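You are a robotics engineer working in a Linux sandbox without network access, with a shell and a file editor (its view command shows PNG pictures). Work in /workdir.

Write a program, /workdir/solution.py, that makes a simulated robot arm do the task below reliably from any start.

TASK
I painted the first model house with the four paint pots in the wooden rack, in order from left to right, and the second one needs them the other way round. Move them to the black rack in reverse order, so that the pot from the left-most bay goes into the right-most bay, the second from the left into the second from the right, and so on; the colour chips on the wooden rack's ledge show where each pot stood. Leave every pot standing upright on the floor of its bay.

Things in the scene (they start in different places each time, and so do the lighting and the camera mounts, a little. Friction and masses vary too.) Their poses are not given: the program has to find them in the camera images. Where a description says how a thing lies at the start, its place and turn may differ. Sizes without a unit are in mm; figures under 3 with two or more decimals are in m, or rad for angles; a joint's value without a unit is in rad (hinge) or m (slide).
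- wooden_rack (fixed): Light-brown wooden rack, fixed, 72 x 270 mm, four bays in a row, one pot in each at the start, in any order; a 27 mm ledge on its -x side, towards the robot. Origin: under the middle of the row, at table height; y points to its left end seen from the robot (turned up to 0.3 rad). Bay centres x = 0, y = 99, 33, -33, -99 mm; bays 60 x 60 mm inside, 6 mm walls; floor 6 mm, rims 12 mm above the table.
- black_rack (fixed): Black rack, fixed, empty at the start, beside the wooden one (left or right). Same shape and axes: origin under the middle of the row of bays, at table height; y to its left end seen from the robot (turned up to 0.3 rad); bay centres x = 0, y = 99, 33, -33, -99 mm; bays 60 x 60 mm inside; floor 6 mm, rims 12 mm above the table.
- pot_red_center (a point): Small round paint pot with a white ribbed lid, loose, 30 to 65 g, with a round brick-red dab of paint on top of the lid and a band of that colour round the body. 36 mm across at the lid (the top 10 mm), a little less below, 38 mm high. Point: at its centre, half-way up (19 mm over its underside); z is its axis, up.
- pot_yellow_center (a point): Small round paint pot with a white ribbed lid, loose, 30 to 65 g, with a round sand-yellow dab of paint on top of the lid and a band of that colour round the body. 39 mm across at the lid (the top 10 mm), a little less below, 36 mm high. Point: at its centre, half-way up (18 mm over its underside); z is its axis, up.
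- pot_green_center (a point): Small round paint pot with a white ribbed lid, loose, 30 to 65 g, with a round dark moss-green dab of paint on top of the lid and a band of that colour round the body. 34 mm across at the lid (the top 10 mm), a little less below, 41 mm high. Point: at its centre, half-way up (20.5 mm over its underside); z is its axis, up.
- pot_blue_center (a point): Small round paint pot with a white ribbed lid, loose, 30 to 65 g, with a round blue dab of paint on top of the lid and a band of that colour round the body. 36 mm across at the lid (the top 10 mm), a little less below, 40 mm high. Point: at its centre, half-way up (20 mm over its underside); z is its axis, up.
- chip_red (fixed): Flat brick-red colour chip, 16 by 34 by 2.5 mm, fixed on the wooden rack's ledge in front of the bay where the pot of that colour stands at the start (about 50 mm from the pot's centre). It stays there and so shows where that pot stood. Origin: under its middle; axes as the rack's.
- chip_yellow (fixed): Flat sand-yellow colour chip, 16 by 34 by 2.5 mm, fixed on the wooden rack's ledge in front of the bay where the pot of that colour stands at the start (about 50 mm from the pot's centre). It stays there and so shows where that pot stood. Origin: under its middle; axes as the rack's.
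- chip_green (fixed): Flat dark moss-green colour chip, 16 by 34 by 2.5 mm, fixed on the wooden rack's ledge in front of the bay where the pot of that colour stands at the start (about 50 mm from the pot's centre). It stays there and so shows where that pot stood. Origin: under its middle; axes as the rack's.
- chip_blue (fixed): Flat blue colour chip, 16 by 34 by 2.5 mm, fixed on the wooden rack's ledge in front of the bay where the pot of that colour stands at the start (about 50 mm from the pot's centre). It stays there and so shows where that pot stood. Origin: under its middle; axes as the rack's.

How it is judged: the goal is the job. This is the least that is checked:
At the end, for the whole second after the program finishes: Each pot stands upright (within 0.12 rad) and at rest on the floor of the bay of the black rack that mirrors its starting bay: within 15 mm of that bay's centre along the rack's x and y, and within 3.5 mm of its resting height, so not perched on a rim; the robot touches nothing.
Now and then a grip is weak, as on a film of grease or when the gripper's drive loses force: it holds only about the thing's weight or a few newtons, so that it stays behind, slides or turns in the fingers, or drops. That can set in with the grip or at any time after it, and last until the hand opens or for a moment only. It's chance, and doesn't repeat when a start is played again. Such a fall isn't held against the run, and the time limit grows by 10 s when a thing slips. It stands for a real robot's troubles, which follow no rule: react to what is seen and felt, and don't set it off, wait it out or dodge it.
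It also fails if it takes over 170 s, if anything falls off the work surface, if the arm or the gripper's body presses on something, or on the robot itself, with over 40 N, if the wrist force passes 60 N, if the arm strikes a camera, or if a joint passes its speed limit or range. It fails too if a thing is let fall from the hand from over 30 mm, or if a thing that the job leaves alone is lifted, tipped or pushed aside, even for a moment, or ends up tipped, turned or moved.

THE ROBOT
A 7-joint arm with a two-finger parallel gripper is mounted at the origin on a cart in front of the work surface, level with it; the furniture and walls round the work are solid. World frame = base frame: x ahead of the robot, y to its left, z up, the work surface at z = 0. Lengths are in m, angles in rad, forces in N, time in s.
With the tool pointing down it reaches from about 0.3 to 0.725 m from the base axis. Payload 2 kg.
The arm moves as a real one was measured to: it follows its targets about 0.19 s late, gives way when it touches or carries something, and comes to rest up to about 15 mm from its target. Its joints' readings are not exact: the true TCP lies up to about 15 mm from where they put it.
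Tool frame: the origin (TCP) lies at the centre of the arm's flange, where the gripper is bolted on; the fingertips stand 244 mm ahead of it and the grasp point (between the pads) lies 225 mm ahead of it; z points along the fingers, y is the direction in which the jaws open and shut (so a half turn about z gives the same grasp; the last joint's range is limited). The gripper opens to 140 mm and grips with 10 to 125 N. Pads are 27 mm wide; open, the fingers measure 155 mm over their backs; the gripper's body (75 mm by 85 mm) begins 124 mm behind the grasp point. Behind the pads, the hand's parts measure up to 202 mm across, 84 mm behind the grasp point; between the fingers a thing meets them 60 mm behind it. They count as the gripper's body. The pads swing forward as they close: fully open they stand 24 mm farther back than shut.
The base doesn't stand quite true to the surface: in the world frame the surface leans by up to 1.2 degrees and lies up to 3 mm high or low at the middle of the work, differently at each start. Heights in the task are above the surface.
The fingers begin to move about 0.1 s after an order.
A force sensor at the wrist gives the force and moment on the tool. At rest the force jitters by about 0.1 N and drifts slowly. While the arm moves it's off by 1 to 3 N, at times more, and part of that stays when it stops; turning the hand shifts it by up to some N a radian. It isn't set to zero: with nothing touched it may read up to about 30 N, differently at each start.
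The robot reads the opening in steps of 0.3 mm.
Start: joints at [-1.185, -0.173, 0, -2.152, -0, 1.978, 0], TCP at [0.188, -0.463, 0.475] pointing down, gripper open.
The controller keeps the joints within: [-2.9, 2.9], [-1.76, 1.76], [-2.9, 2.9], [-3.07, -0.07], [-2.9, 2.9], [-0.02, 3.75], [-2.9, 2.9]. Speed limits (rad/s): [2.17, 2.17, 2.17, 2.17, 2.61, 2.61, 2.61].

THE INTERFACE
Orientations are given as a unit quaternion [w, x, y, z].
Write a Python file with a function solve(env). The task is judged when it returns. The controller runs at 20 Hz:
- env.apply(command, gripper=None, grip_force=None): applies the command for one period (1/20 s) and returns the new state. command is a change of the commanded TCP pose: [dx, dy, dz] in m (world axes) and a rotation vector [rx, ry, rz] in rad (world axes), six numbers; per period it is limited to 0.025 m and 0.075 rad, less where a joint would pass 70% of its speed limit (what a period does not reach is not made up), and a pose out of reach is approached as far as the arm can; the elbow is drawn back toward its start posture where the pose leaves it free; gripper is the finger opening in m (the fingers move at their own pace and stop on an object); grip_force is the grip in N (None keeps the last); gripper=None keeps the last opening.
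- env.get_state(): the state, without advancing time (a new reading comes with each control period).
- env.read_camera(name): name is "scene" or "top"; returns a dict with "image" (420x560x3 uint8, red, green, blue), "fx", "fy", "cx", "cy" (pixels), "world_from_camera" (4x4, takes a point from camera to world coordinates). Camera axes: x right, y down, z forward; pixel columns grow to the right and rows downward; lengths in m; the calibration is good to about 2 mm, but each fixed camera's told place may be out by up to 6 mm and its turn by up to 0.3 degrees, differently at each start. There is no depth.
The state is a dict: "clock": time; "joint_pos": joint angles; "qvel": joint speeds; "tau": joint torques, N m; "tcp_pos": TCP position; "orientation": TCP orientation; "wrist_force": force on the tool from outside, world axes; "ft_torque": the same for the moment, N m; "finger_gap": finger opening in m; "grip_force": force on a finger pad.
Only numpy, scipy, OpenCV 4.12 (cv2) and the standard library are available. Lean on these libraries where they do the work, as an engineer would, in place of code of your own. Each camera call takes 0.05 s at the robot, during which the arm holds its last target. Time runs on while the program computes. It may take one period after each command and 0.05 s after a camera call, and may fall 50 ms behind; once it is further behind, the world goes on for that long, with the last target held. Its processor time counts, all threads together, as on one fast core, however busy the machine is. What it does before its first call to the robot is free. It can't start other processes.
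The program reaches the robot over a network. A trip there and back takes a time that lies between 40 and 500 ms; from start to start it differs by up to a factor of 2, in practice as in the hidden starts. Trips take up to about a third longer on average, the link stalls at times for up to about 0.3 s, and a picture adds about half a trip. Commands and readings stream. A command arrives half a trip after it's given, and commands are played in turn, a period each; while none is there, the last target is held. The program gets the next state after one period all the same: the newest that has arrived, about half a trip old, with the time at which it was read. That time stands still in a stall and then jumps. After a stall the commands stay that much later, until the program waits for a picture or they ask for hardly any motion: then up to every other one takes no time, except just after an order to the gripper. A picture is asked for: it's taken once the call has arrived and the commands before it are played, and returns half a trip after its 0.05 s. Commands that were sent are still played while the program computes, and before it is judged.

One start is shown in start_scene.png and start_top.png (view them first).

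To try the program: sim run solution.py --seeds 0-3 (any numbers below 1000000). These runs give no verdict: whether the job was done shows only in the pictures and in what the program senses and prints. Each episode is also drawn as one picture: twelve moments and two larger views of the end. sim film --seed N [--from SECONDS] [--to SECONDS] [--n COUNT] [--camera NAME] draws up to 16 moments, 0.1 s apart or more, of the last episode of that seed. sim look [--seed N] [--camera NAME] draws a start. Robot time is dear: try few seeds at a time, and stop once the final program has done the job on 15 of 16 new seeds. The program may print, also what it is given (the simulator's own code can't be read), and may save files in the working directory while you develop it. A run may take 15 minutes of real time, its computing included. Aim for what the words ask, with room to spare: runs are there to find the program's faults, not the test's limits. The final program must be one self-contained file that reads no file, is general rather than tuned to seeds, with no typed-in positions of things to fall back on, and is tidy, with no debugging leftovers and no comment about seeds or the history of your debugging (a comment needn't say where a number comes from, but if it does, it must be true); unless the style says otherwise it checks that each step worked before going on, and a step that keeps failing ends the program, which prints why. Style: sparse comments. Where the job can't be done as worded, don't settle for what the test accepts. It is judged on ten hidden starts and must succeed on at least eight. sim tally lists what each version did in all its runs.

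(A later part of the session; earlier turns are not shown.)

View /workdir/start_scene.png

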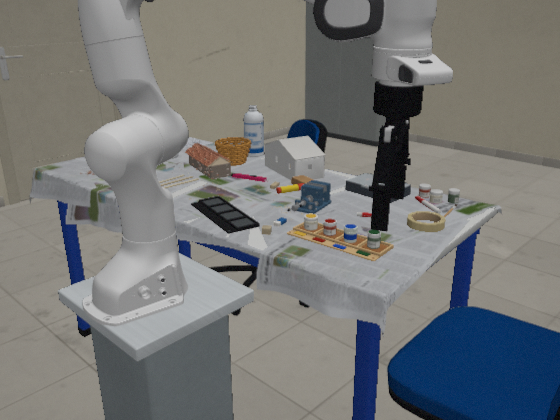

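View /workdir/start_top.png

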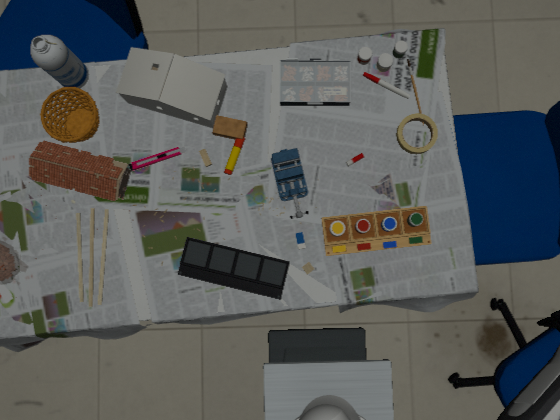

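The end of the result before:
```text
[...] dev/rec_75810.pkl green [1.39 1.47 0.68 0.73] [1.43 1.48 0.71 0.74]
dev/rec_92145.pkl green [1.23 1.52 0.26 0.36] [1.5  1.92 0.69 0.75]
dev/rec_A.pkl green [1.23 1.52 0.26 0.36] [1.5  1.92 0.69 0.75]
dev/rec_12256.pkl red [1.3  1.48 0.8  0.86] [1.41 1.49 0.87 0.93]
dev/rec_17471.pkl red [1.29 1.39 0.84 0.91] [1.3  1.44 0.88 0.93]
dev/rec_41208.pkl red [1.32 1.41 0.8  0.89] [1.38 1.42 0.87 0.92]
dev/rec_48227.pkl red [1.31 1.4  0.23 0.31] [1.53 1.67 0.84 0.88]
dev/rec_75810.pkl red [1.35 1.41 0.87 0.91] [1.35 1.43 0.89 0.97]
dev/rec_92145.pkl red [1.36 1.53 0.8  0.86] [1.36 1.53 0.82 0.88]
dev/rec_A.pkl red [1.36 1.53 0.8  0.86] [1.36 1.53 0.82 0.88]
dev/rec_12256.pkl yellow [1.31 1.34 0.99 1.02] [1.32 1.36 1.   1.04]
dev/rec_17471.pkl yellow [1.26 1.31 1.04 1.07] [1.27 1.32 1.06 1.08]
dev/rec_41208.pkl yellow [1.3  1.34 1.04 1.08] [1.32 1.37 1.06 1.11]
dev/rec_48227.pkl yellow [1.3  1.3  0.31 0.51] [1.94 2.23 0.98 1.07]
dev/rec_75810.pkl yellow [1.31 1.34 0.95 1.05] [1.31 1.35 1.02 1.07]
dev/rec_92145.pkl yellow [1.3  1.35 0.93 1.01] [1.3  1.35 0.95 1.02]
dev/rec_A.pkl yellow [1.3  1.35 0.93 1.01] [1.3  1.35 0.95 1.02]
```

```bash
cd /workdir; PYTHONPATH=dev python3 - <<'E'
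from ed import *
between("def ellipse_misfit","def lying_axis","")
between('            print("DBG fill"','                poses.append(Pose(top','''            is_round = cv2.contourArea(cv2.convexHull(contour)) < 0.85 * np.prod(rectangle[1])
            if is_round:
''')
rep("1.1 * radius < min(size) and max(size) < 1.85 * radius","1.05 * radius < min(size) and max(size) < 1.7 * radius")
rep("25) > 0.5 and","25) > 0.45 and")
between("    def stand_up","    def miss",'''    def free_bay(self, pot):
        """A bay with no other pot in or next to it, if possible close by and away from the racks' ends."""
        def cost(bay):
            return (level_distance(bay, self.poses[pot].centre)
                    + 2 * level_distance(bay, self.rack_at(bay).origin)
                    - 20 * min(self.room_at(pot, bay), 0.11))

        return min((rack.bay(index) for rack in self.racks for index in range(len(BAY_Y))), key=cost)

    def stand_up(self, pot):
        """Lay a fallen pot square to the arm in a free bay; once there, give it a quarter turn."""
        arm = self.arm
        centre, axis = self.poses[pot]
        bay = self.free_bay(pot)
        on_lid = axis[2] < -0.5
        across = bearing(centre) if on_lid else jaw_yaw(bearing(axis) + np.pi / 2, centre)
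        if level_distance(bay, centre) > 0.03 or abs(across - bearing(bay)) > 0.45:
            start = centre - 0.007 * UP
            end = bay + (start[2] - self.ground(centre)) * UP
            return self.transfer(pot, start, across, end, bearing(bay))
        lean = np.copysign(np.pi / 4, np.cross(heading(across), axis)[2])
        start, end = centre + 0.003 * axis, bay + pot.height / 2 * UP
        if not self.grip(pot, start, across, lean):
            return False
        arm.move([(start + 0.025 * UP, SLOW)])
        arm.move([(end + 0.025 * UP, SLOW)], bearing(bay), -lean, abort=lambda: not self.holds(pot))
        return self.set_down(pot, end)

''')
rep("CLUTTER_HEIGHT if self.among_clutter(arm.tip) else","CLUTTER_HEIGHT if self.among_clutter(arm.tip) or abs(arm.sent_angles[1]) > 0.1 else")
save()
E
(cat solution.py; echo 'TIP,DROP,DY,SG,WHEN="green","red",.6,1,30'; cat dev/fault.txt dev/wrap.txt) > dev/runf.py; sim run dev/runf.py --seeds 5 | grep -v "DBG tip"
```

```text
seed 5: stopped at 170.01 s: out of time (170.01 s, 2.61 s of it while the program computed)
  peaks (forces smoothed over 0.04 s; joint_speed as a share of its limit): {'wrist_N': 10.92, 'joint_speed': 0.68}
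  printed:
    DBG scene shift [ 0.45  -0.196  0.   ] -0.14 [0.7 2.2] 0.28313905
    DBG scene shift [0.494 0.279 0.   ] -0.28 [-1.5  0.2] 0.59270275
    wooden rack, left to right: green, blue, yellow, red
    DBG sight 4.6417 [ 0.392 -0.308  0.129] [-6.8  8.3  1.1] [-0.13  0.11  0.16 -0.03]
    DBG sight 8.0417 [0.544 0.24  0.13 ] [-6.4 -1.9 -4.1] [ 0. -0. -0.  0.]
    DBG descend 13.8917 [1.5 0.5 1. ] -0.6
    DBG grip green 0.031916 29.554926808923483
    no hold on the green pot at 23 s; looking for it
    DBG lying green [0.386 0.326 0.017] [-0.95  0.32  0.  ] 0.49
    DBG lying green [0.386 0.326 0.017] [ 0.95 -0.32 -0.  ] 0.25
    DBG after deliver 30.2667 green [-81.1 141.9   0. ] False
    DBG descend 35.7583 [ 0.6  0.5 -0.6] -0.9
    DBG grip green 0.031599999999999996 29.4669858366251
    DBG descend 42.1583 [ 1.4  0.9 -2.6] 5.0
    DBG lying green [0.504 0.315 0.023] [-0.54  0.84  0.  ] 0.41
    DBG lying green [0.504 0.315 0.023] [ 0.54 -0.84 -0.  ] 0.1
    DBG after stand_up 48.4083 green [ 37.1 131.8   0. ] False
    DBG descend 56.05 [-1.2 -1.4 -2.7] 1.3
    DBG grip green 0.031599999999999996 32.05832334671868
    DBG descend 66.5917 [ 1.4  4.1 10.5] 8.0
    DBG after stand_up 70.825 green [ 42.  136.4   0. ] True
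    DBG descend 76.3583 [ 0.3 -0.9  1.5] -0.8
    DBG grip green 0.032232 29.41367732360959
    DBG descend 85.75 [ 1.2 -0.3 -4.7] 6.5
    DBG after deliver 89.2583 green [ 0.7 -3.4  0. ] True
    DBG descend 93.3833 [  6.5 -22.8  12.6] 8.5
    no hold on the blue pot at 93 s; looking for it
    DBG after deliver 97.6833 blue [ -26.6 -408.8    0. ] True
    DBG descend 104.5583 [-2.5  0.6  2.9] -0.0
    DBG grip blue 0.033496 29.41855676472187
    DBG descend 112.4583 [-10.2 -55.   46.3] 24.5
    DBG lying blue [ 0.421 -0.247  0.024] [-0.73 -0.68  0.  ] -0.28
    DBG lying blue [ 0.421 -0.247  0.024] [ 0.73  0.68 -0.  ] 0.31
    DBG lying blue [0.499 0.249 0.024] [-0.34 -0.94  0.  ] -0.14
    DBG lying blue [0.499 0.249 0.024] [ 0.34  0.94 -0.  ] 0.54
    DBG lying yellow [ 0.421 -0.247  0.026] [-0.73 -0.68  0.  ] 0.34
    DBG lying yellow [ 0.421 -0.247  0.026] [ 0.73  0.68 -0.  ] -0.0
    DBG lying yellow [0.499 0.249 0.026] [-0.34 -0.94  0.  ] -0.27
    DBG lying yellow [0.499 0.249 0.026] [ 0.34  0.94 -0.  ] 0.37
    DBG after deliver 118.7417 blue [13.6  2.   0. ] False
    DBG descend 125.7083 [ 0.8 -0.3  1.1] 0.5
    DBG grip green 0.032232 29.42720800638199
    DBG descend 133.1167 [ 0.8  1.1 -0.6] 5.1
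    DBG lying blue [ 0.421 -0.247  0.024] [-0.73 -0.68  0.  ] -0.29
    DBG lying blue [ 0.421 -0.247  0.024] [ 0.73  0.68 -0.  ] 0.3
    DBG lying blue [0.499 0.249 0.024] [-0.34 -0.94  0.  ] -0.14
    DBG lying blue [0.499 0.249 0.024] [ 0.34  0.94 -0.  ] 0.54
    DBG lying yellow [ 0.421 -0.247  0.026] [-0.73 -0.68  0.  ] 0.37
    DBG lying yellow [ 0.421 -0.247  0.026] [ 0.73  0.68 -0.  ] -0.02
    DBG lying yellow [0.499 0.249 0.026] [-0.34 -0.94  0.  ] -0.26
    DBG lying yellow [0.499 0.249 0.026] [ 0.34  0.94 -0.  ] 0.37
    DBG after deliver 139.5 green [0.4 2.7 0. ] True
    DBG descend 147.2333 [ 1.8 -0.9 -1.5] -0.5
    DBG grip blue 0.03318 29.786614403128624
    DBG descend 156.275 [-2.2 -0.2 -1.6] 2.3
    DBG lying blue [ 0.421 -0.247  0.024] [-0.73 -0.68  0.  ] -0.28
    DBG lying blue [ 0.421 -0.247  0.024] [ 0.73  0.68 -0.  ] 0.31
    DBG lying blue [0.503 0.313 0.024] [-0.54  0.84  0.  ] 0.66
    DBG lying blue [0.503 0.313 0.024] [ 0.54 -0.84 -0.  ] 0.38
    DBG lying yellow [ 0.421 -0.247  0.026] [-0.73 -0.68  0.  ] 0.36
    DBG lying yellow [ 0.421 -0.247  0.026] [ 0.73  0.68 -0.  ] -0.02
    DBG lying yellow [0.503 0.313 0.026] [-0.54  0.84  0.  ] 0.37
    DBG lying yellow [0.503 0.313 0.026] [ 0.54 -0.84 -0.  ] 0.08
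    DBG after stand_up 163.0 blue [18.  66.3  0. ] False
    rec 92145
seed 5 drawn, picture: /workdir/pics/film_14_5.png
1 run
```

```bash
cd /workdir; cp dev/rec_92145.pkl dev/rec_B.pkl; cat > dev/v5.py <<'E'
import pickle,numpy as np,sys
np.set_printoptions(suppress=True,linewidth=200)
from scipy.spatial.transform import Rotation as R
log,pics=pickle.load(open(f'dev/rec_{sys.argv[1]}.pkl','rb'))
s=log[0][2];p=s['tcp_pos'].copy();q=R.from_quat(s['orientation'],scalar_first=True);H=[]
for i,(c,g,s) in enumerate(log):
    p=p+c[:3];q=R.from_rotvec(c[3:])*q;H.append((p,q));a,b=H[max(0,i-9)]
    r=R.from_quat(s['orientation'],scalar_first=True)
    if i%10==0 and float(sys.argv[2])<s['clock']<float(sys.argv[3]):print(round(s['clock'],1),round(np.linalg.norm(c[:3]),4),round(np.linalg.norm(c[3:]),3),np.round((s['tcp_pos']-a)*1e3),(r*b.inv()).as_rotvec().round(2),s['joint_pos'].round(2),abs(s['qvel']).max().round(2))
print('max step',max(np.linalg.norm(c[:3]) for c,_,_ in log))
E
python3 dev/v5.py B 48 77
```

```text
49.0 0.0143 0.011 [ 2. -1. -3.] [-0.02  0.   -0.  ] [-0.34 -0.23 -0.75 -1.9  -0.17  1.75  0.14] 0.12
49.5 0.0203 0.016 [21.  8. -7.] [0.01 0.02 0.01] [-0.47 -0.35 -0.5  -2.09 -0.19  1.8   0.26] 0.98
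50.0 0.0201 0.016 [24. 21. -1.] [-0.01  0.03  0.02] [-0.5  -0.73 -0.08 -2.56 -0.2   1.98  0.6 ] 0.8
50.5 0.0199 0.016 [13. 26. -5.] [-0.03  0.02  0.02] [-0.33 -0.88  0.33 -2.78 -0.09  2.11  1.02] 0.96
51.0 0.0197 0.016 [-7. 20. -6.] [-0.05 -0.02  0.02] [-0.27 -0.68  0.79 -2.68 -0.13  2.22  1.53] 1.16
51.5 0.007 0.006 [-16. -29.  -6.] [-0.02  0.02  0.02] [-0.74 -0.29  1.47 -2.37 -0.45  2.15  2.  ] 1.43
52.0 0.0037 0.0 [-22. -88.  37.] [ 0.1   0.05 -0.01] [-1.15 -0.44  1.91 -2.15 -0.29  2.14  1.95] 0.51
52.4 0.0018 0.0 [-23. -87.  28.] [ 0.06  0.06 -0.03] [-1.15 -0.58  1.91 -2.13 -0.16  2.16  1.89] 0.27
53.0 0.0035 0.0 [-21. -86.  33.] [ 0.05  0.05 -0.03] [-1.18 -0.71  1.95 -2.14 -0.05  2.22  1.85] 0.16
53.5 0.0032 0.0 [-21. -88.  34.] [ 0.06  0.05 -0.03] [-1.25 -0.79  2.   -2.06  0.04  2.22  1.81] 0.21
54.0 0.0021 0.0 [-21. -88.  35.] [ 0.06  0.04 -0.02] [-1.32 -0.9   2.04 -1.96  0.12  2.22  1.77] 0.17
54.5 0.002 0.0 [-20. -87.  34.] [ 0.07  0.03 -0.02] [-1.32 -0.95  2.04 -1.89  0.17  2.19  1.76] 0.12
54.8 0.0015 0.0 [-18. -92.  33.] [ 0.07  0.04 -0.02] [-1.32 -0.98  2.04 -1.84  0.2   2.15  1.75] 0.11
55.5 0.0001 0.0 [-17. -90.  31.] [ 0.07  0.04 -0.02] [-1.32 -1.01  2.04 -1.82  0.23  2.14  1.74] 0.07
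56.0 0.0002 0.0 [-18. -89.  30.] [ 0.06  0.05 -0.03] [-1.32 -1.04  2.04 -1.82  0.27  2.14  1.73] 0.04
56.5 0.0 0.0 [-17. -89.  30.] [ 0.07  0.04 -0.02] [-1.32 -1.06  2.03 -1.81  0.29  2.14  1.72] 0.06
57.0 0.0001 0.0 [-19. -84.  37.] [ 0.07  0.04 -0.02] [-1.31 -1.06  2.01 -1.8   0.3   2.12  1.71] 0.02
57.5 0.003 0.0 [-19. -84.  37.] [ 0.07  0.04 -0.02] [-1.31 -1.07  2.   -1.8   0.31  2.12  1.7 ] 0.02
57.9 0.003 0.0 [-13. -81.  28.] [ 0.05  0.05 -0.03] [-1.28 -1.07  1.98 -1.84  0.32  2.12  1.68] 0.16
58.5 0.003 0.0 [-13. -80.  25.] [ 0.03  0.04 -0.04] [-1.21 -1.06  1.93 -1.94  0.32  2.14  1.66] 0.21
59.0 0.0003 0.0 [-12. -80.  25.] [ 0.05  0.04 -0.04] [-1.15 -1.02  1.88 -2.04  0.32  2.17  1.63] 0.2
59.5 0.0079 0.032 [-14. -83.  26.] [ 0.05  0.05 -0.04] [-1.12 -0.98  1.85 -2.1   0.29  2.2   1.63] 0.05
60.0 0.0087 0.035 [-20. -76.  22.] [-0.02  0.   -0.03] [-1.13 -0.87  1.82 -2.15  0.29  2.24  1.56] 0.5
60.5 0.0087 0.035 [-17. -80.  27.] [-0.03  0.02 -0.03] [-1.26 -0.58  1.79 -2.18  0.38  2.25  1.33] 0.53
61.0 0.0086 0.035 [-23. -86.  24.] [-0.01  0.03 -0.02] [-1.53 -0.4   1.88 -2.17  0.58  2.16  1.03] 0.7
61.5 0.006 0.024 [-29. -86.  37.] [ 0.03  0.04 -0.02] [-1.91 -0.45  2.02 -2.05  0.86  1.83  0.72] 0.77
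62.0 0.0 0.0 [-29. -87.  38.] [ 0.02  0.04 -0.01] [-2.24 -0.64  2.14 -1.88  1.08  1.48  0.54] 0.45
62.5 0.0 0.0 [-23. -85.  30.] [ 0.04  0.05 -0.01] [-2.28 -0.72  2.15 -1.82  1.13  1.4   0.51] 0.06
63.0 0.0035 0.0 [-22. -86.  30.] [ 0.04  0.05 -0.01] [-2.27 -0.74  2.12 -1.82  1.15  1.38  0.51] 0.06
63.5 0.0029 0.0 [-26. -88.  35.] [ 0.04  0.03 -0.  ] [-2.27 -0.81  2.12 -1.76  1.22  1.37  0.51] 0.18
64.0 0.0021 0.0 [-25. -87.  34.] [0.04 0.03 0.01] [-2.28 -0.89  2.15 -1.69  1.27  1.37  0.52] 0.11
64.4 0.002 0.0 [-23. -90.  33.] [0.05 0.04 0.01] [-2.28 -0.93  2.17 -1.66  1.32  1.37  0.53] 0.07
65.0 0.0002 0.0 [-23. -90.  33.] [0.05 0.05 0.02] [-2.26 -0.94  2.18 -1.65  1.34  1.37  0.55] 0.05
65.5 0.0011 0.0 [-24. -89.  33.] [0.05 0.05 0.02] [-2.25 -0.95  2.18 -1.64  1.35  1.37  0.56] 0.02
66.0 0.001 0.0 [-25. -86.  39.] [0.06 0.05 0.01] [-2.25 -0.96  2.18 -1.64  1.36  1.37  0.56] 0.02
66.5 0.0004 0.0 [-25. -84.  47.] [0.06 0.05 0.  ] [-2.26 -0.96  2.18 -1.64  1.37  1.37  0.56] 0.02
67.0 0.0 0.0 [-24. -82.  43.] [0.07 0.06 0.  ] [-2.26 -0.96  2.18 -1.64  1.37  1.37  0.56] 0.01
67.5 0.0 0.0 [-23. -84.  32.] [ 0.06  0.05 -0.  ] [-2.26 -0.96  2.18 -1.64  1.37  1.37  0.56] 0.0
68.0 0.0065 0.002 [-23. -85.  32.] [ 0.06  0.05 -0.  ] [-2.26 -0.96  2.18 -1.64  1.37  1.37  0.56] 0.01
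68.5 0.0068 0.002 [-10. -83.  20.] [ 0.04  0.04 -0.  ] [-2.25 -0.94  2.12 -1.65  1.35  1.35  0.56] 0.22
69.0 0.0129 0.028 [ -9. -83.  25.] [0.04 0.04 0.  ] [-2.18 -0.83  2.   -1.74  1.25  1.31  0.56] 0.23
69.5 0.0124 0.035 [  2. -84.  31.] [0.04 0.04 0.02] [-1.97 -0.7   1.75 -1.94  1.11  1.37  0.56] 1.06
70.0 0.0087 0.032 [ -5. -86.  29.] [0.11 0.05 0.02] [-1.37 -0.68  1.16 -2.41  0.95  1.61  0.62] 0.9
71.0 0.0006 0.0 [-35. -93.  29.] [ 0.01  0.03 -0.05] [-0.96 -0.97  0.75 -2.8   0.69  1.83  0.84] 0.05
71.5 0.0175 0.014 [-14. -80.  29.] [ 0.07  0.02 -0.01] [-0.93 -0.97  0.75 -2.8   0.68  1.85  0.89] 0.39
72.0 0.0167 0.013 [-15. -67.  30.] [ 0.02  0.   -0.01] [-0.8  -0.76  0.94 -2.63  0.69  2.01  1.33] 1.04
72.5 0.0002 0.0 [-26. -73.  16.] [ 0.02  0.01 -0.  ] [-1.09 -0.39  1.47 -2.29  0.51  2.18  1.86] 1.4
73.0 0.0039 0.0 [-24. -94.  26.] [ 0.06 -0.    0.01] [-1.34 -0.35  1.71 -2.17  0.5   2.18  1.92] 0.12
73.5 0.0035 0.0 [-25. -91.  33.] [ 0.08  0.02 -0.01] [-1.43 -0.39  1.81 -2.18  0.58  2.2   1.89] 0.15
74.0 0.0035 0.0 [-27. -92.  31.] [ 0.08  0.02 -0.01] [-1.5  -0.47  1.89 -2.14  0.67  2.2   1.85] 0.22
74.5 0.0029 0.0 [-28. -92.  31.] [ 0.08 -0.   -0.01] [-1.59 -0.59  1.97 -2.06  0.77  2.2   1.82] 0.21
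75.0 0.002 0.0 [-27. -93.  32.] [ 0.07 -0.   -0.01] [-1.6  -0.66  2.   -2.02  0.84  2.19  1.81] 0.11
75.5 0.0002 0.0 [-25. -94.  31.] [ 0.08 -0.    0.01] [-1.59 -0.7   2.   -1.99  0.87  2.16  1.81] 0.06
76.0 0.0014 0.0 [-24. -95.  28.] [0.08 0.   0.  ] [-1.58 -0.72  2.   -1.98  0.89  2.15  1.81] 0.07
76.5 0.0 0.0 [-24. -95.  30.] [ 0.07  0.   -0.01] [-1.58 -0.75  2.   -1.98  0.92  2.15  1.81] 0.03
77.0 0.0 0.0 [-24. -95.  30.] [ 0.07  0.   -0.01] [-1.58 -0.76  1.99 -1.97  0.93  2.14  1.81] 0.02
max step 0.02031057659795266
```

```bash
cd /workdir; cat > dev/v6.py <<'E'
import pickle,numpy as np,sys,glob
np.set_printoptions(suppress=True,linewidth=200)
from scipy.spatial.transform import Rotation as R
for f in sys.argv[1:] or glob.glob('dev/rec_*.pkl'):
  log,pics=pickle.load(open(f,'rb'))
  s=log[0][2];p=s['tcp_pos'].copy();q=R.from_quat(s['orientation'],scalar_first=True);H=[];D=[]
  for c,g,s in log:
    p=p+c[:3];q=R.from_rotvec(c[3:])*q;H.append(p+q.apply([0,0,.244]))
    D.append(np.linalg.norm(np.array(H[-30:])-s['tcp_pos']-R.from_quat(s['orientation'],scalar_first=True).apply([0,0,.244]),axis=1).min())
  J=np.array([s['joint_pos'] for _,_,s in log]);print(f,round(max(D)*1e3),log[np.argmax(D)][2]['clock'],J.min(0).round(2),J.max(0).round(2))
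E
python3 dev/v6.py
PYTHONPATH=dev python3 - <<'E'
from ed import *
rep('''                return False
        return True

    def settle''','''                return False
            if self.off_path() > 0.025:
                self.catch_up()
        return True

    def off_path(self):
        return np.linalg.norm(self.history[-30:] - self.raw_tip, axis=1).min()

    def catch_up(self):
        """Send again whatever motion the controller dropped at a joint's limit."""
        self.settle()
        if self.off_path() < 0.015:
            return
        wanted = hand_turn(*self.sent_angles)
        shift = self.sent_tip - wanted.apply(TOOL_LENGTH * UP) - self.state["tcp_pos"]
        twist = (wanted * self.turn.inv()).as_rotvec()
        for _ in range(15):
            self.state = self.env.apply(np.r_[shift, twist] / 15)
        self.settle()
        if self.off_path() > 0.025:
            raise Failure("the arm doesn't follow its commands")

    def settle''')
rep("class Arm:",'''def arc(start, end):
    """Legs that swing round the base, slowly enough for the elbow to stay up."""
    a, b = (np.array([np.hypot(*point[:2]), bearing(point), point[2]]) for point in (start, end))
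    points = [radius * heading(angle) + z * UP for radius, angle, z in np.linspace(a, b, 9)]
    least_span = abs(b[1] - a[1]) / 8 / SWING_SPEED + 1e-6
    lengths = np.linalg.norm(np.diff(points, axis=0), axis=1)
    return list(zip(points[1:], np.clip(lengths / least_span, SLOW, FAST)))


class Arm:''')
rep("TURN_SPEED = 0.7","TURN_SPEED, SWING_SPEED = 0.7, 0.55")
rep("(between, FAST)], yaw=0.0)","*arc(at_height(arm.tip, height), between)], yaw=0.0)")
rep("arm.move([(place, FAST)], yaw)","arm.move(arc(between, place), yaw)")
rep("arm.move([(at_height(tip, height), FAST)],","arm.move(arc(arm.target, at_height(tip, height)),")
rep("arm.move([(spot, FAST)],","arm.move(arc(arm.target, spot),")
rep('''    @property
    def gap(''','''    @property
    def target(self):
        return self.sent_tip + self.offset(self.sent_tip)

    @property
    def gap(''')
between("    def find_fallen","    def survey",'''    def fallen_poses(self, view, pot, contour):
        """The ways a pot could lie on its side, or stand on its lid, within an outline."""
        rectangle = cv2.minAreaRect(contour)
        pixel = np.array(rectangle[0])
        ground = self.ground(view.back_project(pixel, pot.width / 2))
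        is_round = cv2.contourArea(cv2.convexHull(contour)) < 0.85 * np.prod(rectangle[1])
        if is_round:
            return [Pose(view.back_project(pixel, ground + pot.height / 2), -UP)]
        centre, axis = view.back_project(pixel, ground + pot.width / 2), lying_axis(view, rectangle)
        return [Pose(centre, axis), Pose(centre, -axis)]

    def find_fallen(self, top, scene):
        missing = [pot for pot in self.pots if not self.poses[pot]]
        strays = self.find_strays(top)
        if len(strays) < len(missing):
            raise Failure("can't find every pot; missing: " + ", ".join(pot.name for pot in missing))

        def score(pot, pose):
            rack = min(self.racks, key=lambda rack: level_distance(rack.origin, pose.centre))
            return likeness(top, pot, pose, 0) + likeness(scene, pot, pose, self.scene_shifts[rack])

        fits = [[max(((score(pot, pose), pose) for pose in self.fallen_poses(top, pot, contour)),
                     key=lambda fit: fit[0]) for contour in strays] for pot in missing]
        print("DBG fits", fits)
        pairs = optimize.linear_sum_assignment([[fit[0] for fit in row] for row in fits], maximize=True)
        return {missing[row]: fits[row][column][1] for row, column in zip(*pairs)}

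''')
between("        strays = self.find_strays(top)\n        self.poses","    def holds",'''        if not all(self.poses.values()):
            self.poses.update(self.find_fallen(top, scene))

''')
save()
E
(cat solution.py; echo 'TIP,DROP,DY,SG,WHEN="green","red",.6,1,30'; cat dev/fault.txt dev/wrap.txt) > dev/runf.py; sim run dev/runf.py --seeds 5 | grep -v "DBG tip"; python3 dev/v6.py dev/rec_92145.pkl
```

```text
dev/rec_41208.pkl 19 2.6833 [-1.19 -0.65 -0.45 -2.99 -0.42  1.75 -0.2 ] [ 0.63  0.46  0.66 -1.83  0.32  2.96  2.53]
dev/rec_B.pkl 99 62.0083 [-2.28 -1.07 -0.96 -3.01 -1.44  1.31 -0.14] [ 1.13  0.39  2.18 -1.47  1.37  3.08  2.62]
dev/rec_12256.pkl 20 26.3583 [-1.19 -0.62 -0.41 -3.03 -0.48  1.75 -0.21] [ 0.56  0.4   1.1  -1.93  0.3   3.09  2.48]
dev/rec_48227.pkl 22 39.475 [-1.19 -0.72 -0.48 -2.86 -1.14  1.65 -0.21] [ 1.32  0.66  0.81 -1.72  0.97  2.96  2.59]
dev/rec_92145.pkl 99 62.0083 [-2.28 -1.07 -0.96 -3.01 -1.44  1.31 -0.14] [ 1.13  0.39  2.18 -1.47  1.37  3.08  2.62]
dev/rec_75810.pkl 18 70.8917 [-1.19 -0.6  -0.48 -2.91 -0.44  1.75 -0.24] [ 0.71  0.63  0.64 -1.56  0.35  3.08  2.68]
dev/rec_17471.pkl 18 87.7167 [-1.19 -0.6  -0.53 -2.91 -0.18  1.75 -0.2 ] [ 0.65  0.46  0.52 -1.87  0.37  2.94  2.45]
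dev/rec_A.pkl 27 42.65 [-1.19 -0.92 -0.99 -3.01 -1.44  1.66 -0.19] [ 1.13  0.69  0.63 -1.67  0.6   3.08  2.62]
seed 5: ran (128.82 s, 1.32 s of it while the program computed)
  peaks (forces smoothed over 0.04 s; joint_speed as a share of its limit): {'wrist_N': 11.26, 'joint_speed': 0.52}
  printed:
    DBG scene shift [ 0.45  -0.196  0.   ] -0.14 [0.7 2.2] 0.28620622
    DBG scene shift [0.494 0.279 0.   ] -0.28 [-1.5  0.2] 0.5929744
    wooden rack, left to right: green, blue, yellow, red
    DBG sight 4.5917 [ 0.393 -0.308  0.129] [-7.1  8.3  1.1] [-0.14  0.12  0.18 -0.04]
    DBG sight 8.45 [0.544 0.24  0.13 ] [-6.  -1.4 -3.6] [-0.03  0.04  0.06 -0.  ]
    DBG descend 14.2917 [-0.  -0.1  0.8] 0.1
    DBG grip green 0.031916 29.516148827970028
    no hold on the green pot at 23 s; looking for it
    DBG fits [[(np.float64(0.5187194294418281), Pose(centre=array([0.38598265, 0.32452064, 0.017     ]), axis=array([-0.95937269,  0.28214188,  0.        ])))]]
    DBG after deliver 31.3667 green [-81.4 140.9   0. ] False
    DBG descend 37.8167 [ 0.7  0.5 -0.4] 0.1
    DBG grip green 0.031599999999999996 29.35272976756096
    DBG descend 44.1667 [ 1.3  1.  -2.4] 3.4
    DBG fits [[(np.float64(0.4203479023114346), Pose(centre=array([0.502623  , 0.31430099, 0.023     ]), axis=array([-0.54129672,  0.84083165,  0.        ])))]]
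    DBG after stand_up 51.3 green [ 35.3 130.7   0. ] False
    DBG descend 57.65 [-0.   0.4 -0.1] -0.8
    DBG grip green 0.031916 29.773261102382094
    DBG descend 65.05 [-1.4  1.5  8.6] 5.2
    DBG after stand_up 68.825 green [ 35.  135.2   0. ] True
    DBG descend 72.8583 [ 0.2 -1.9 -0.7] 0.0
    DBG grip green 0.032232 29.49363313615322
    DBG descend 79.4 [ 1.1  0.5 -1.3] 3.5
    DBG after deliver 82.3417 green [-0.6 -0.8  0. ] True
    DBG descend 86.0583 [ 0.5 -0.2  1.7] -0.7
    DBG grip blue 0.033811999999999995 29.728848673403263
    DBG descend 93.8583 [ 0.1 -0.6  1.5] 3.6
    DBG after deliver 97.1333 blue [2.1 1.5 0. ] True
    DBG descend 101.1083 [ 0.4 -0.5  0.7] -1.2
    DBG grip yellow 0.037287999999999995 29.58617616444826
    DBG descend 109.6 [2.  1.6 1.3] 4.0
    DBG after deliver 113.1 yellow [0.4 1.9 0. ] True
    DBG descend 117.275 [ 0.7 -0.5  0.9] -0.9
    DBG grip red 0.034128 29.708801172673702
    no hold on the red pot at 120 s; looking for it
    stopped: can't find every pot; missing: red
    rec 92145
    WEAK 102.0083 109.3083 15.1
seed 5 drawn, picture: /workdir/pics/film_15_5.png
1 run
dev/rec_92145.pkl 19 2.6333 [-1.19 -0.65 -0.75 -2.92 -1.44  1.75 -0.13] [ 1.13  0.64  0.63 -1.74  0.69  3.09  2.62]
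```

```bash
cd /workdir; cp dev/rec_92145.pkl dev/rec_C.pkl; python3 dev/v3.py C;  sim film --seed 5 --from 119.4 --to 123 --n 9 --camera scene
```

View /workdir/m.png

View /workdir/pics/part_2_5.png

```text
picture: /workdir/pics/part_2_5.png
```

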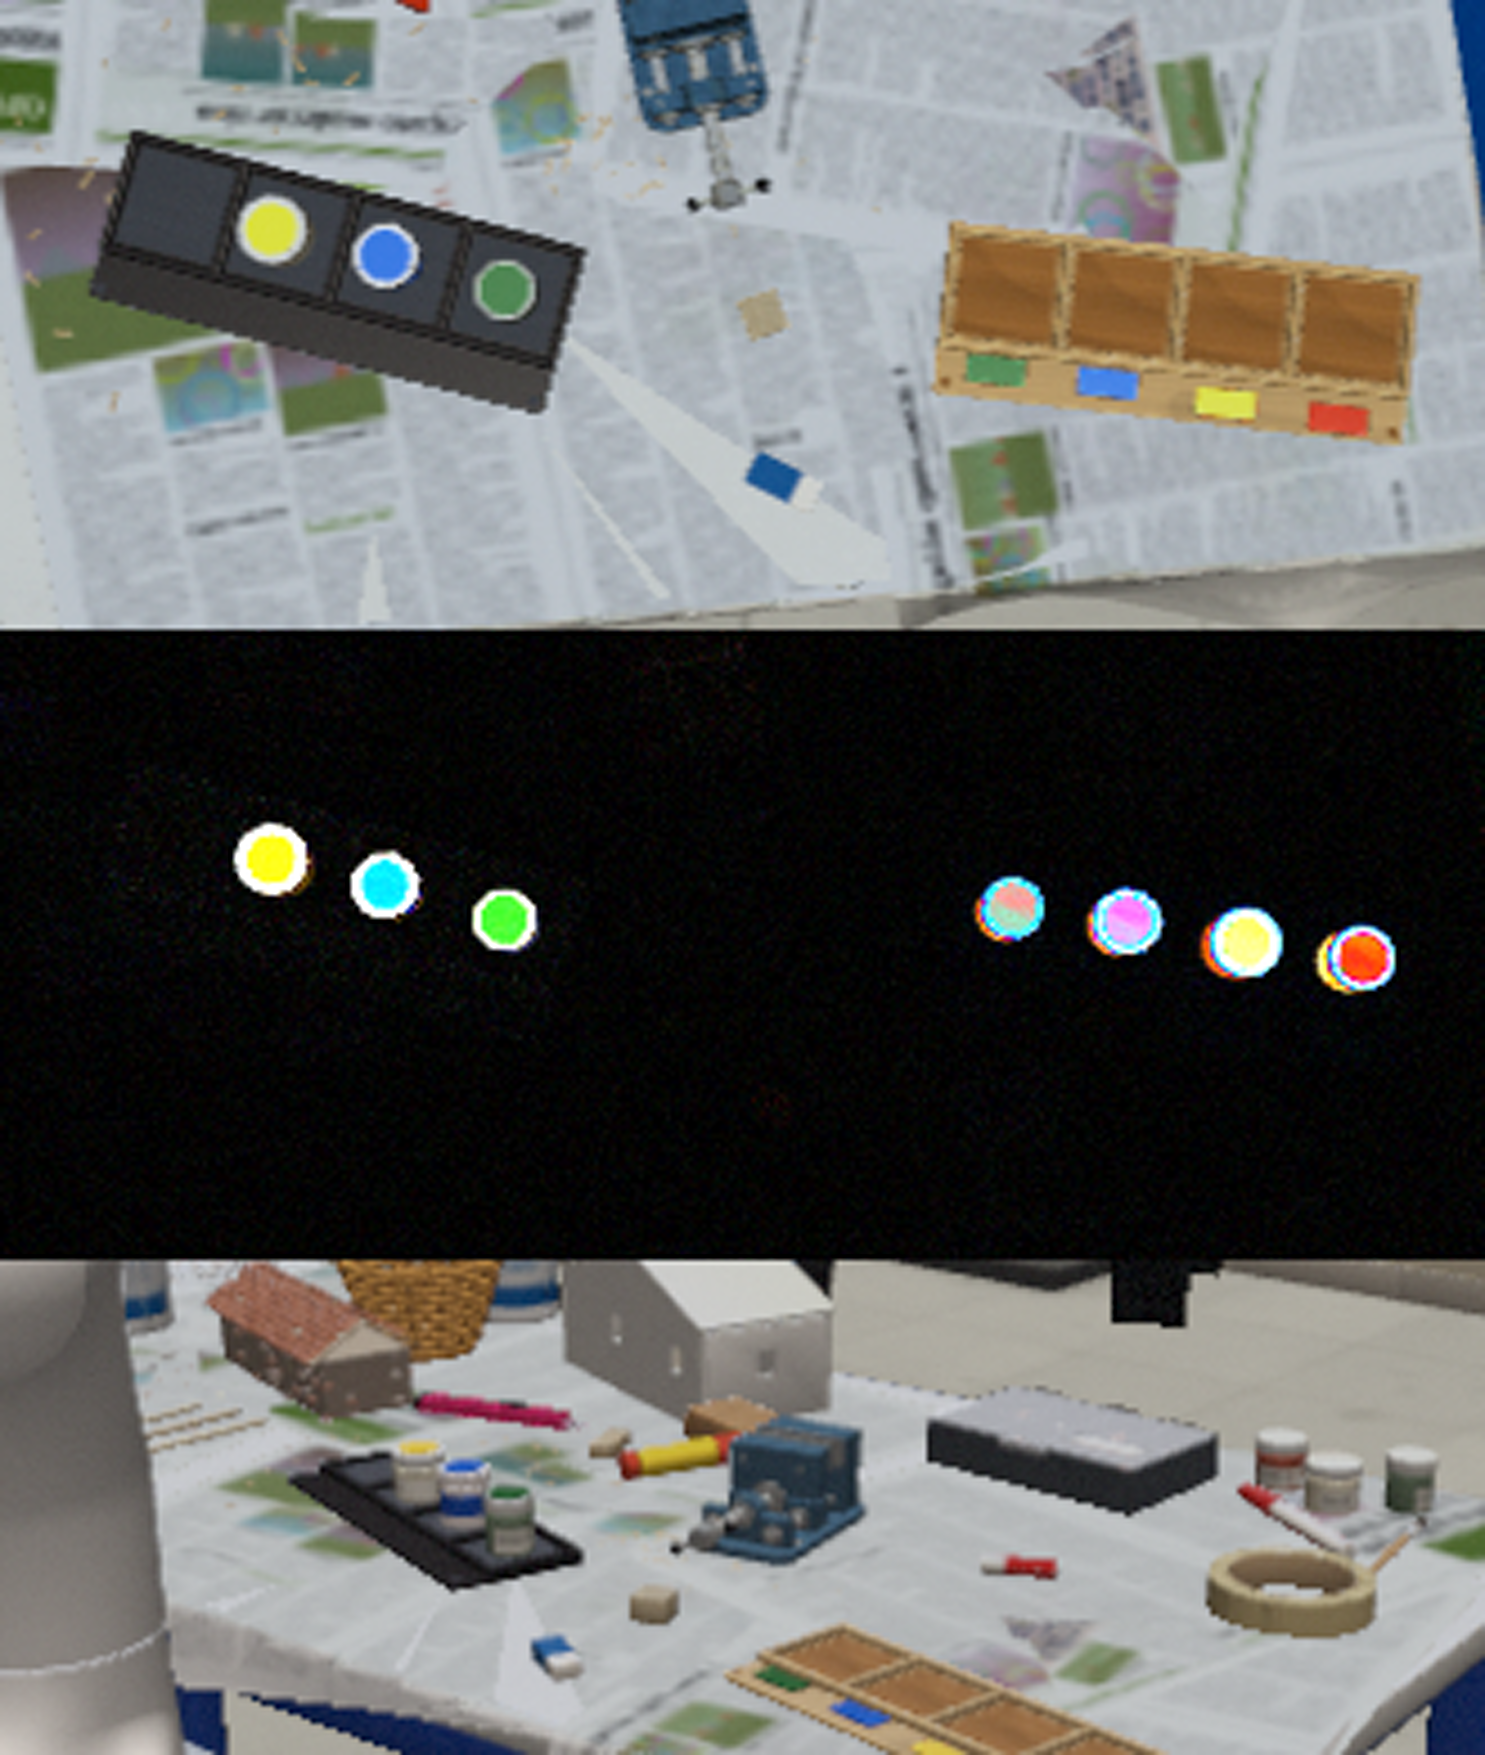

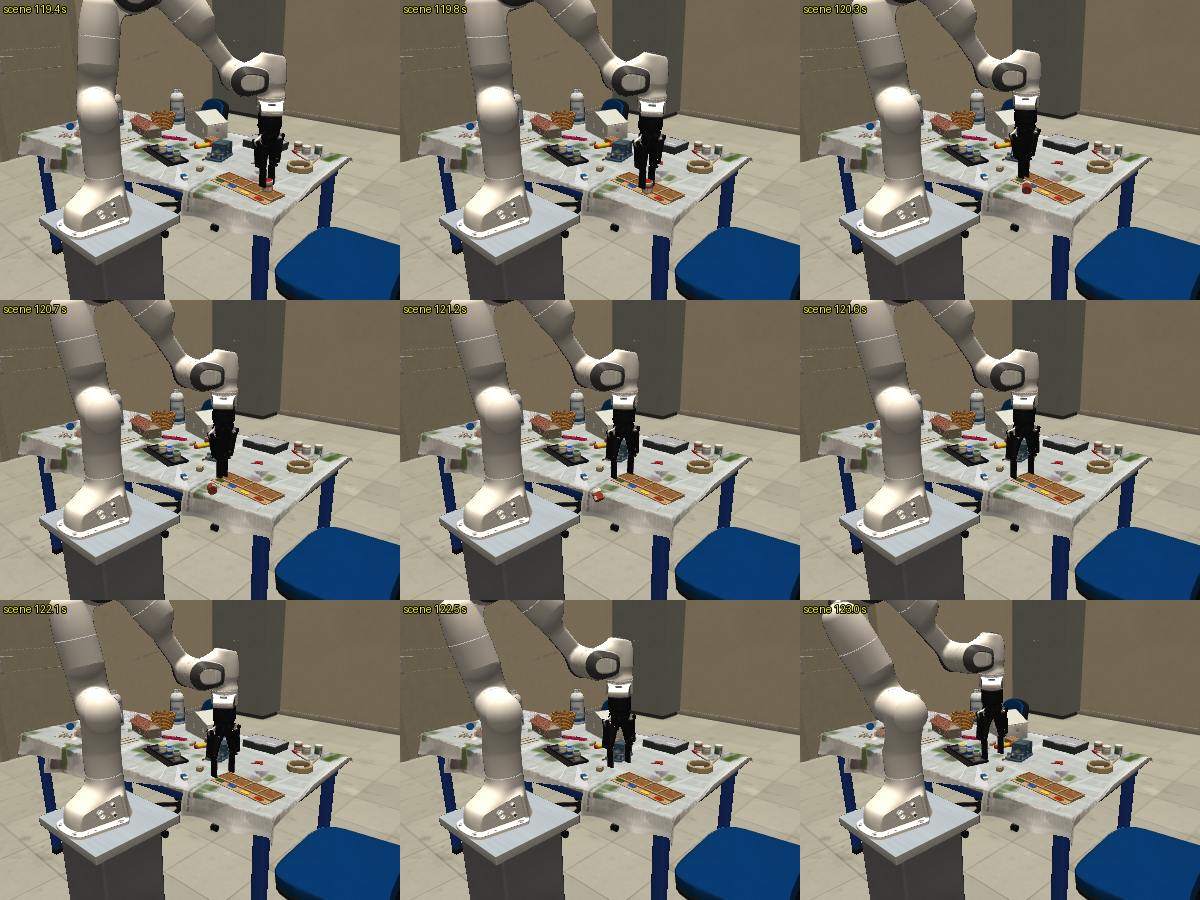

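```bash
cd /workdir; PYTHONPATH=dev python3 - <<'E'
from ed import *
rep("0.35, 0.22, 0.13, 0.06","0.35, 0.17, 0.13, 0.06");rep("CARRY_HEIGHT = 0.035","CARRY_HEIGHT = 0.031");rep("LANE_X = -0.085","LANE_X = -0.09")
rep("            legs += [(at_height(point, height), CARRY) for point in route]\n","            legs += [(at_height(route[0], height), MEDIUM)]\n            legs += [(at_height(point, height), CARRY) for point in route[1:]]\n")
rep('''["grip_force"])
        return self.holds(pot)''','''["grip_force"])
        return self.holds(pot) and arm.state["grip_force"] > GRIP_FORCE / 4''')
rep("self.off_path() > 0.025","self.off_path() > 0.03")
rep("bay + pot.height / 2 * UP","bay + (pot.height / 2 + 0.003) * UP")
save()
E
cat > dev/drop.txt <<'E'

_carry = Job.carry
def carry(j, pot, start, end, yaw):
    d = j.__dict__.setdefault("dropped", {})
    if pot not in d:
        d[pot] = 1; send = j.arm.send; n = [0]; when = WHEN[len(d) - 1]
        def s(t, a, g=None):
            n[0] += 1; send(t, a, pot.width + 0.011 if n[0] == when else g)
        j.arm.send = s
    return _carry(j, pot, start, end, yaw)
Job.carry = carry
E
(cat solution.py; echo 'WHEN=[45,65,55,18]'; cat dev/drop.txt dev/wrap.txt) > dev/runf.py; sim run dev/runf.py --seeds 8 | grep -v "DBG tip"
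```

```text
seed 8: stopped at 170.01 s: out of time (170.01 s, 1.63 s of it while the program computed)
  peaks (forces smoothed over 0.04 s; joint_speed as a share of its limit): {'wrist_N': 4.26, 'joint_speed': 0.69}
  printed:
    DBG scene shift [0.459 0.208 0.   ] 0.17 [ 1.9 -0.6] 0.26133618
    DBG scene shift [ 0.526 -0.176  0.   ] -0.08 [ 1.1 -1.2] 0.41586837
    wooden rack, left to right: red, yellow, green, blue
    DBG sight 6.05 [ 0.647 -0.145  0.128] [-5.8 -1.6 -5.1] [ 0.02 -0.01 -0.03  0.01]
    DBG sight 9.2667 [0.464 0.209 0.127] [-6.7 -4.  -3.9] [-0.14  0.16  0.27  0.  ]
    DBG descend 15.6167 [-0.1 -0.4  0.9] -0.0
    DBG grip red 0.034128 29.619597494602203
    no hold on the red pot at 19 s; looking for it
    DBG after deliver 22.875 red [-128.8  408.6    0. ] True
    DBG descend 26.3667 [-0.4 -0.1 -0.2] -1.3
    DBG grip red 0.04266 29.063135446049273
    DBG descend 34.5667 [-0.2  0.9 -1.2] 3.7
    DBG fits [[(np.float64(0.5860351277603141), Pose(centre=array([ 0.52547649, -0.27068525,  0.024     ]), axis=array([ 0.96984269,  0.24373172, -0.        ])))]]
    DBG after deliver 42.0417 red [7.1 4.  0. ] False
    DBG descend 47.5583 [-0.5  0.2  1.2] -1.2
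    DBG grip red 0.033496 30.221204347908497
    DBG descend 53.9083 [-1.4  0.2  1.4] 3.6
    DBG fits [[(np.float64(0.7340772476660996), Pose(centre=array([ 0.52496135, -0.2098033 ,  0.024     ]), axis=array([ 0.34301951,  0.93932828, -0.        ])))]]
    DBG after stand_up 60.9083 red [ 6.6 64.9  0. ] False
    DBG descend 65.7083 [-0.3 -0.4  0.5] -0.0
    DBG grip red 0.033496 30.707512870430946
    DBG descend 73.85 [ 0.3  0.3 -4.6] 1.0
    DBG after stand_up 77.6583 red [15.  75.2  0. ] True
    DBG descend 81.65 [-1.8  0.1  0. ] 0.0
    DBG grip red 0.034128 29.50606618076563
    DBG descend 88.2 [ 0.2 -0.   1.4] 4.7
    DBG after deliver 91.7333 red [3.1 2.5 0. ] True
    DBG descend 95.5417 [-0.8 -0.3  0.4] 0.3
    DBG grip yellow 0.037287999999999995 29.56792026758194
    no hold on the yellow pot at 100 s; looking for it
    DBG after deliver 103.7583 yellow [-69.6 158.2   0. ] True
    DBG descend 107.2 [-0.1 -0.9  0.1] -1.0
    DBG grip yellow 0.036972 29.553243778645992
    DBG descend 113.75 [ 0.7 -0.1 -0.6] 3.2
    DBG after deliver 117.275 yellow [1.7 1.1 0. ] True
    DBG descend 120.8917 [-1.5 -0.5 -0.1] -1.5
    DBG grip green 0.032232 29.54751815646887
    no hold on the green pot at 125 s; looking for it
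    DBG fits [[(np.float64(0.2595416716494619), Pose(centre=array([0.47309426, 0.00327193, 0.017     ]), axis=array([ 0.66231375,  0.7492266 , -0.        ])))]]
    DBG after deliver 132.2167 green [-55.3 146.4   0. ] False
    DBG descend 137.6083 [-0.9 -0.1 -0.1] 0.9
    DBG grip green 0.031284 29.699162542819977
    DBG descend 145.1083 [ 0.2  0.1 -1.1] 5.2
    DBG fits [[(np.float64(0.35486895263721907), Pose(centre=array([ 0.53508417, -0.07411724,  0.023     ]), axis=array([0.02582316, 0.99966653, 0.        ])))]]
    DBG after stand_up 151.9583 green [ 6.7 69.   0. ] False
    DBG descend 158.2583 [1.9 0.3 0.4] 0.6
    DBG grip green 0.031599999999999996 30.796541534364223
    DBG descend 166.2083 [ 1.1  0.  -4.4] 1.8
    rec 85192
seed 8 drawn, picture: /workdir/pics/film_16_8.png
1 run
```

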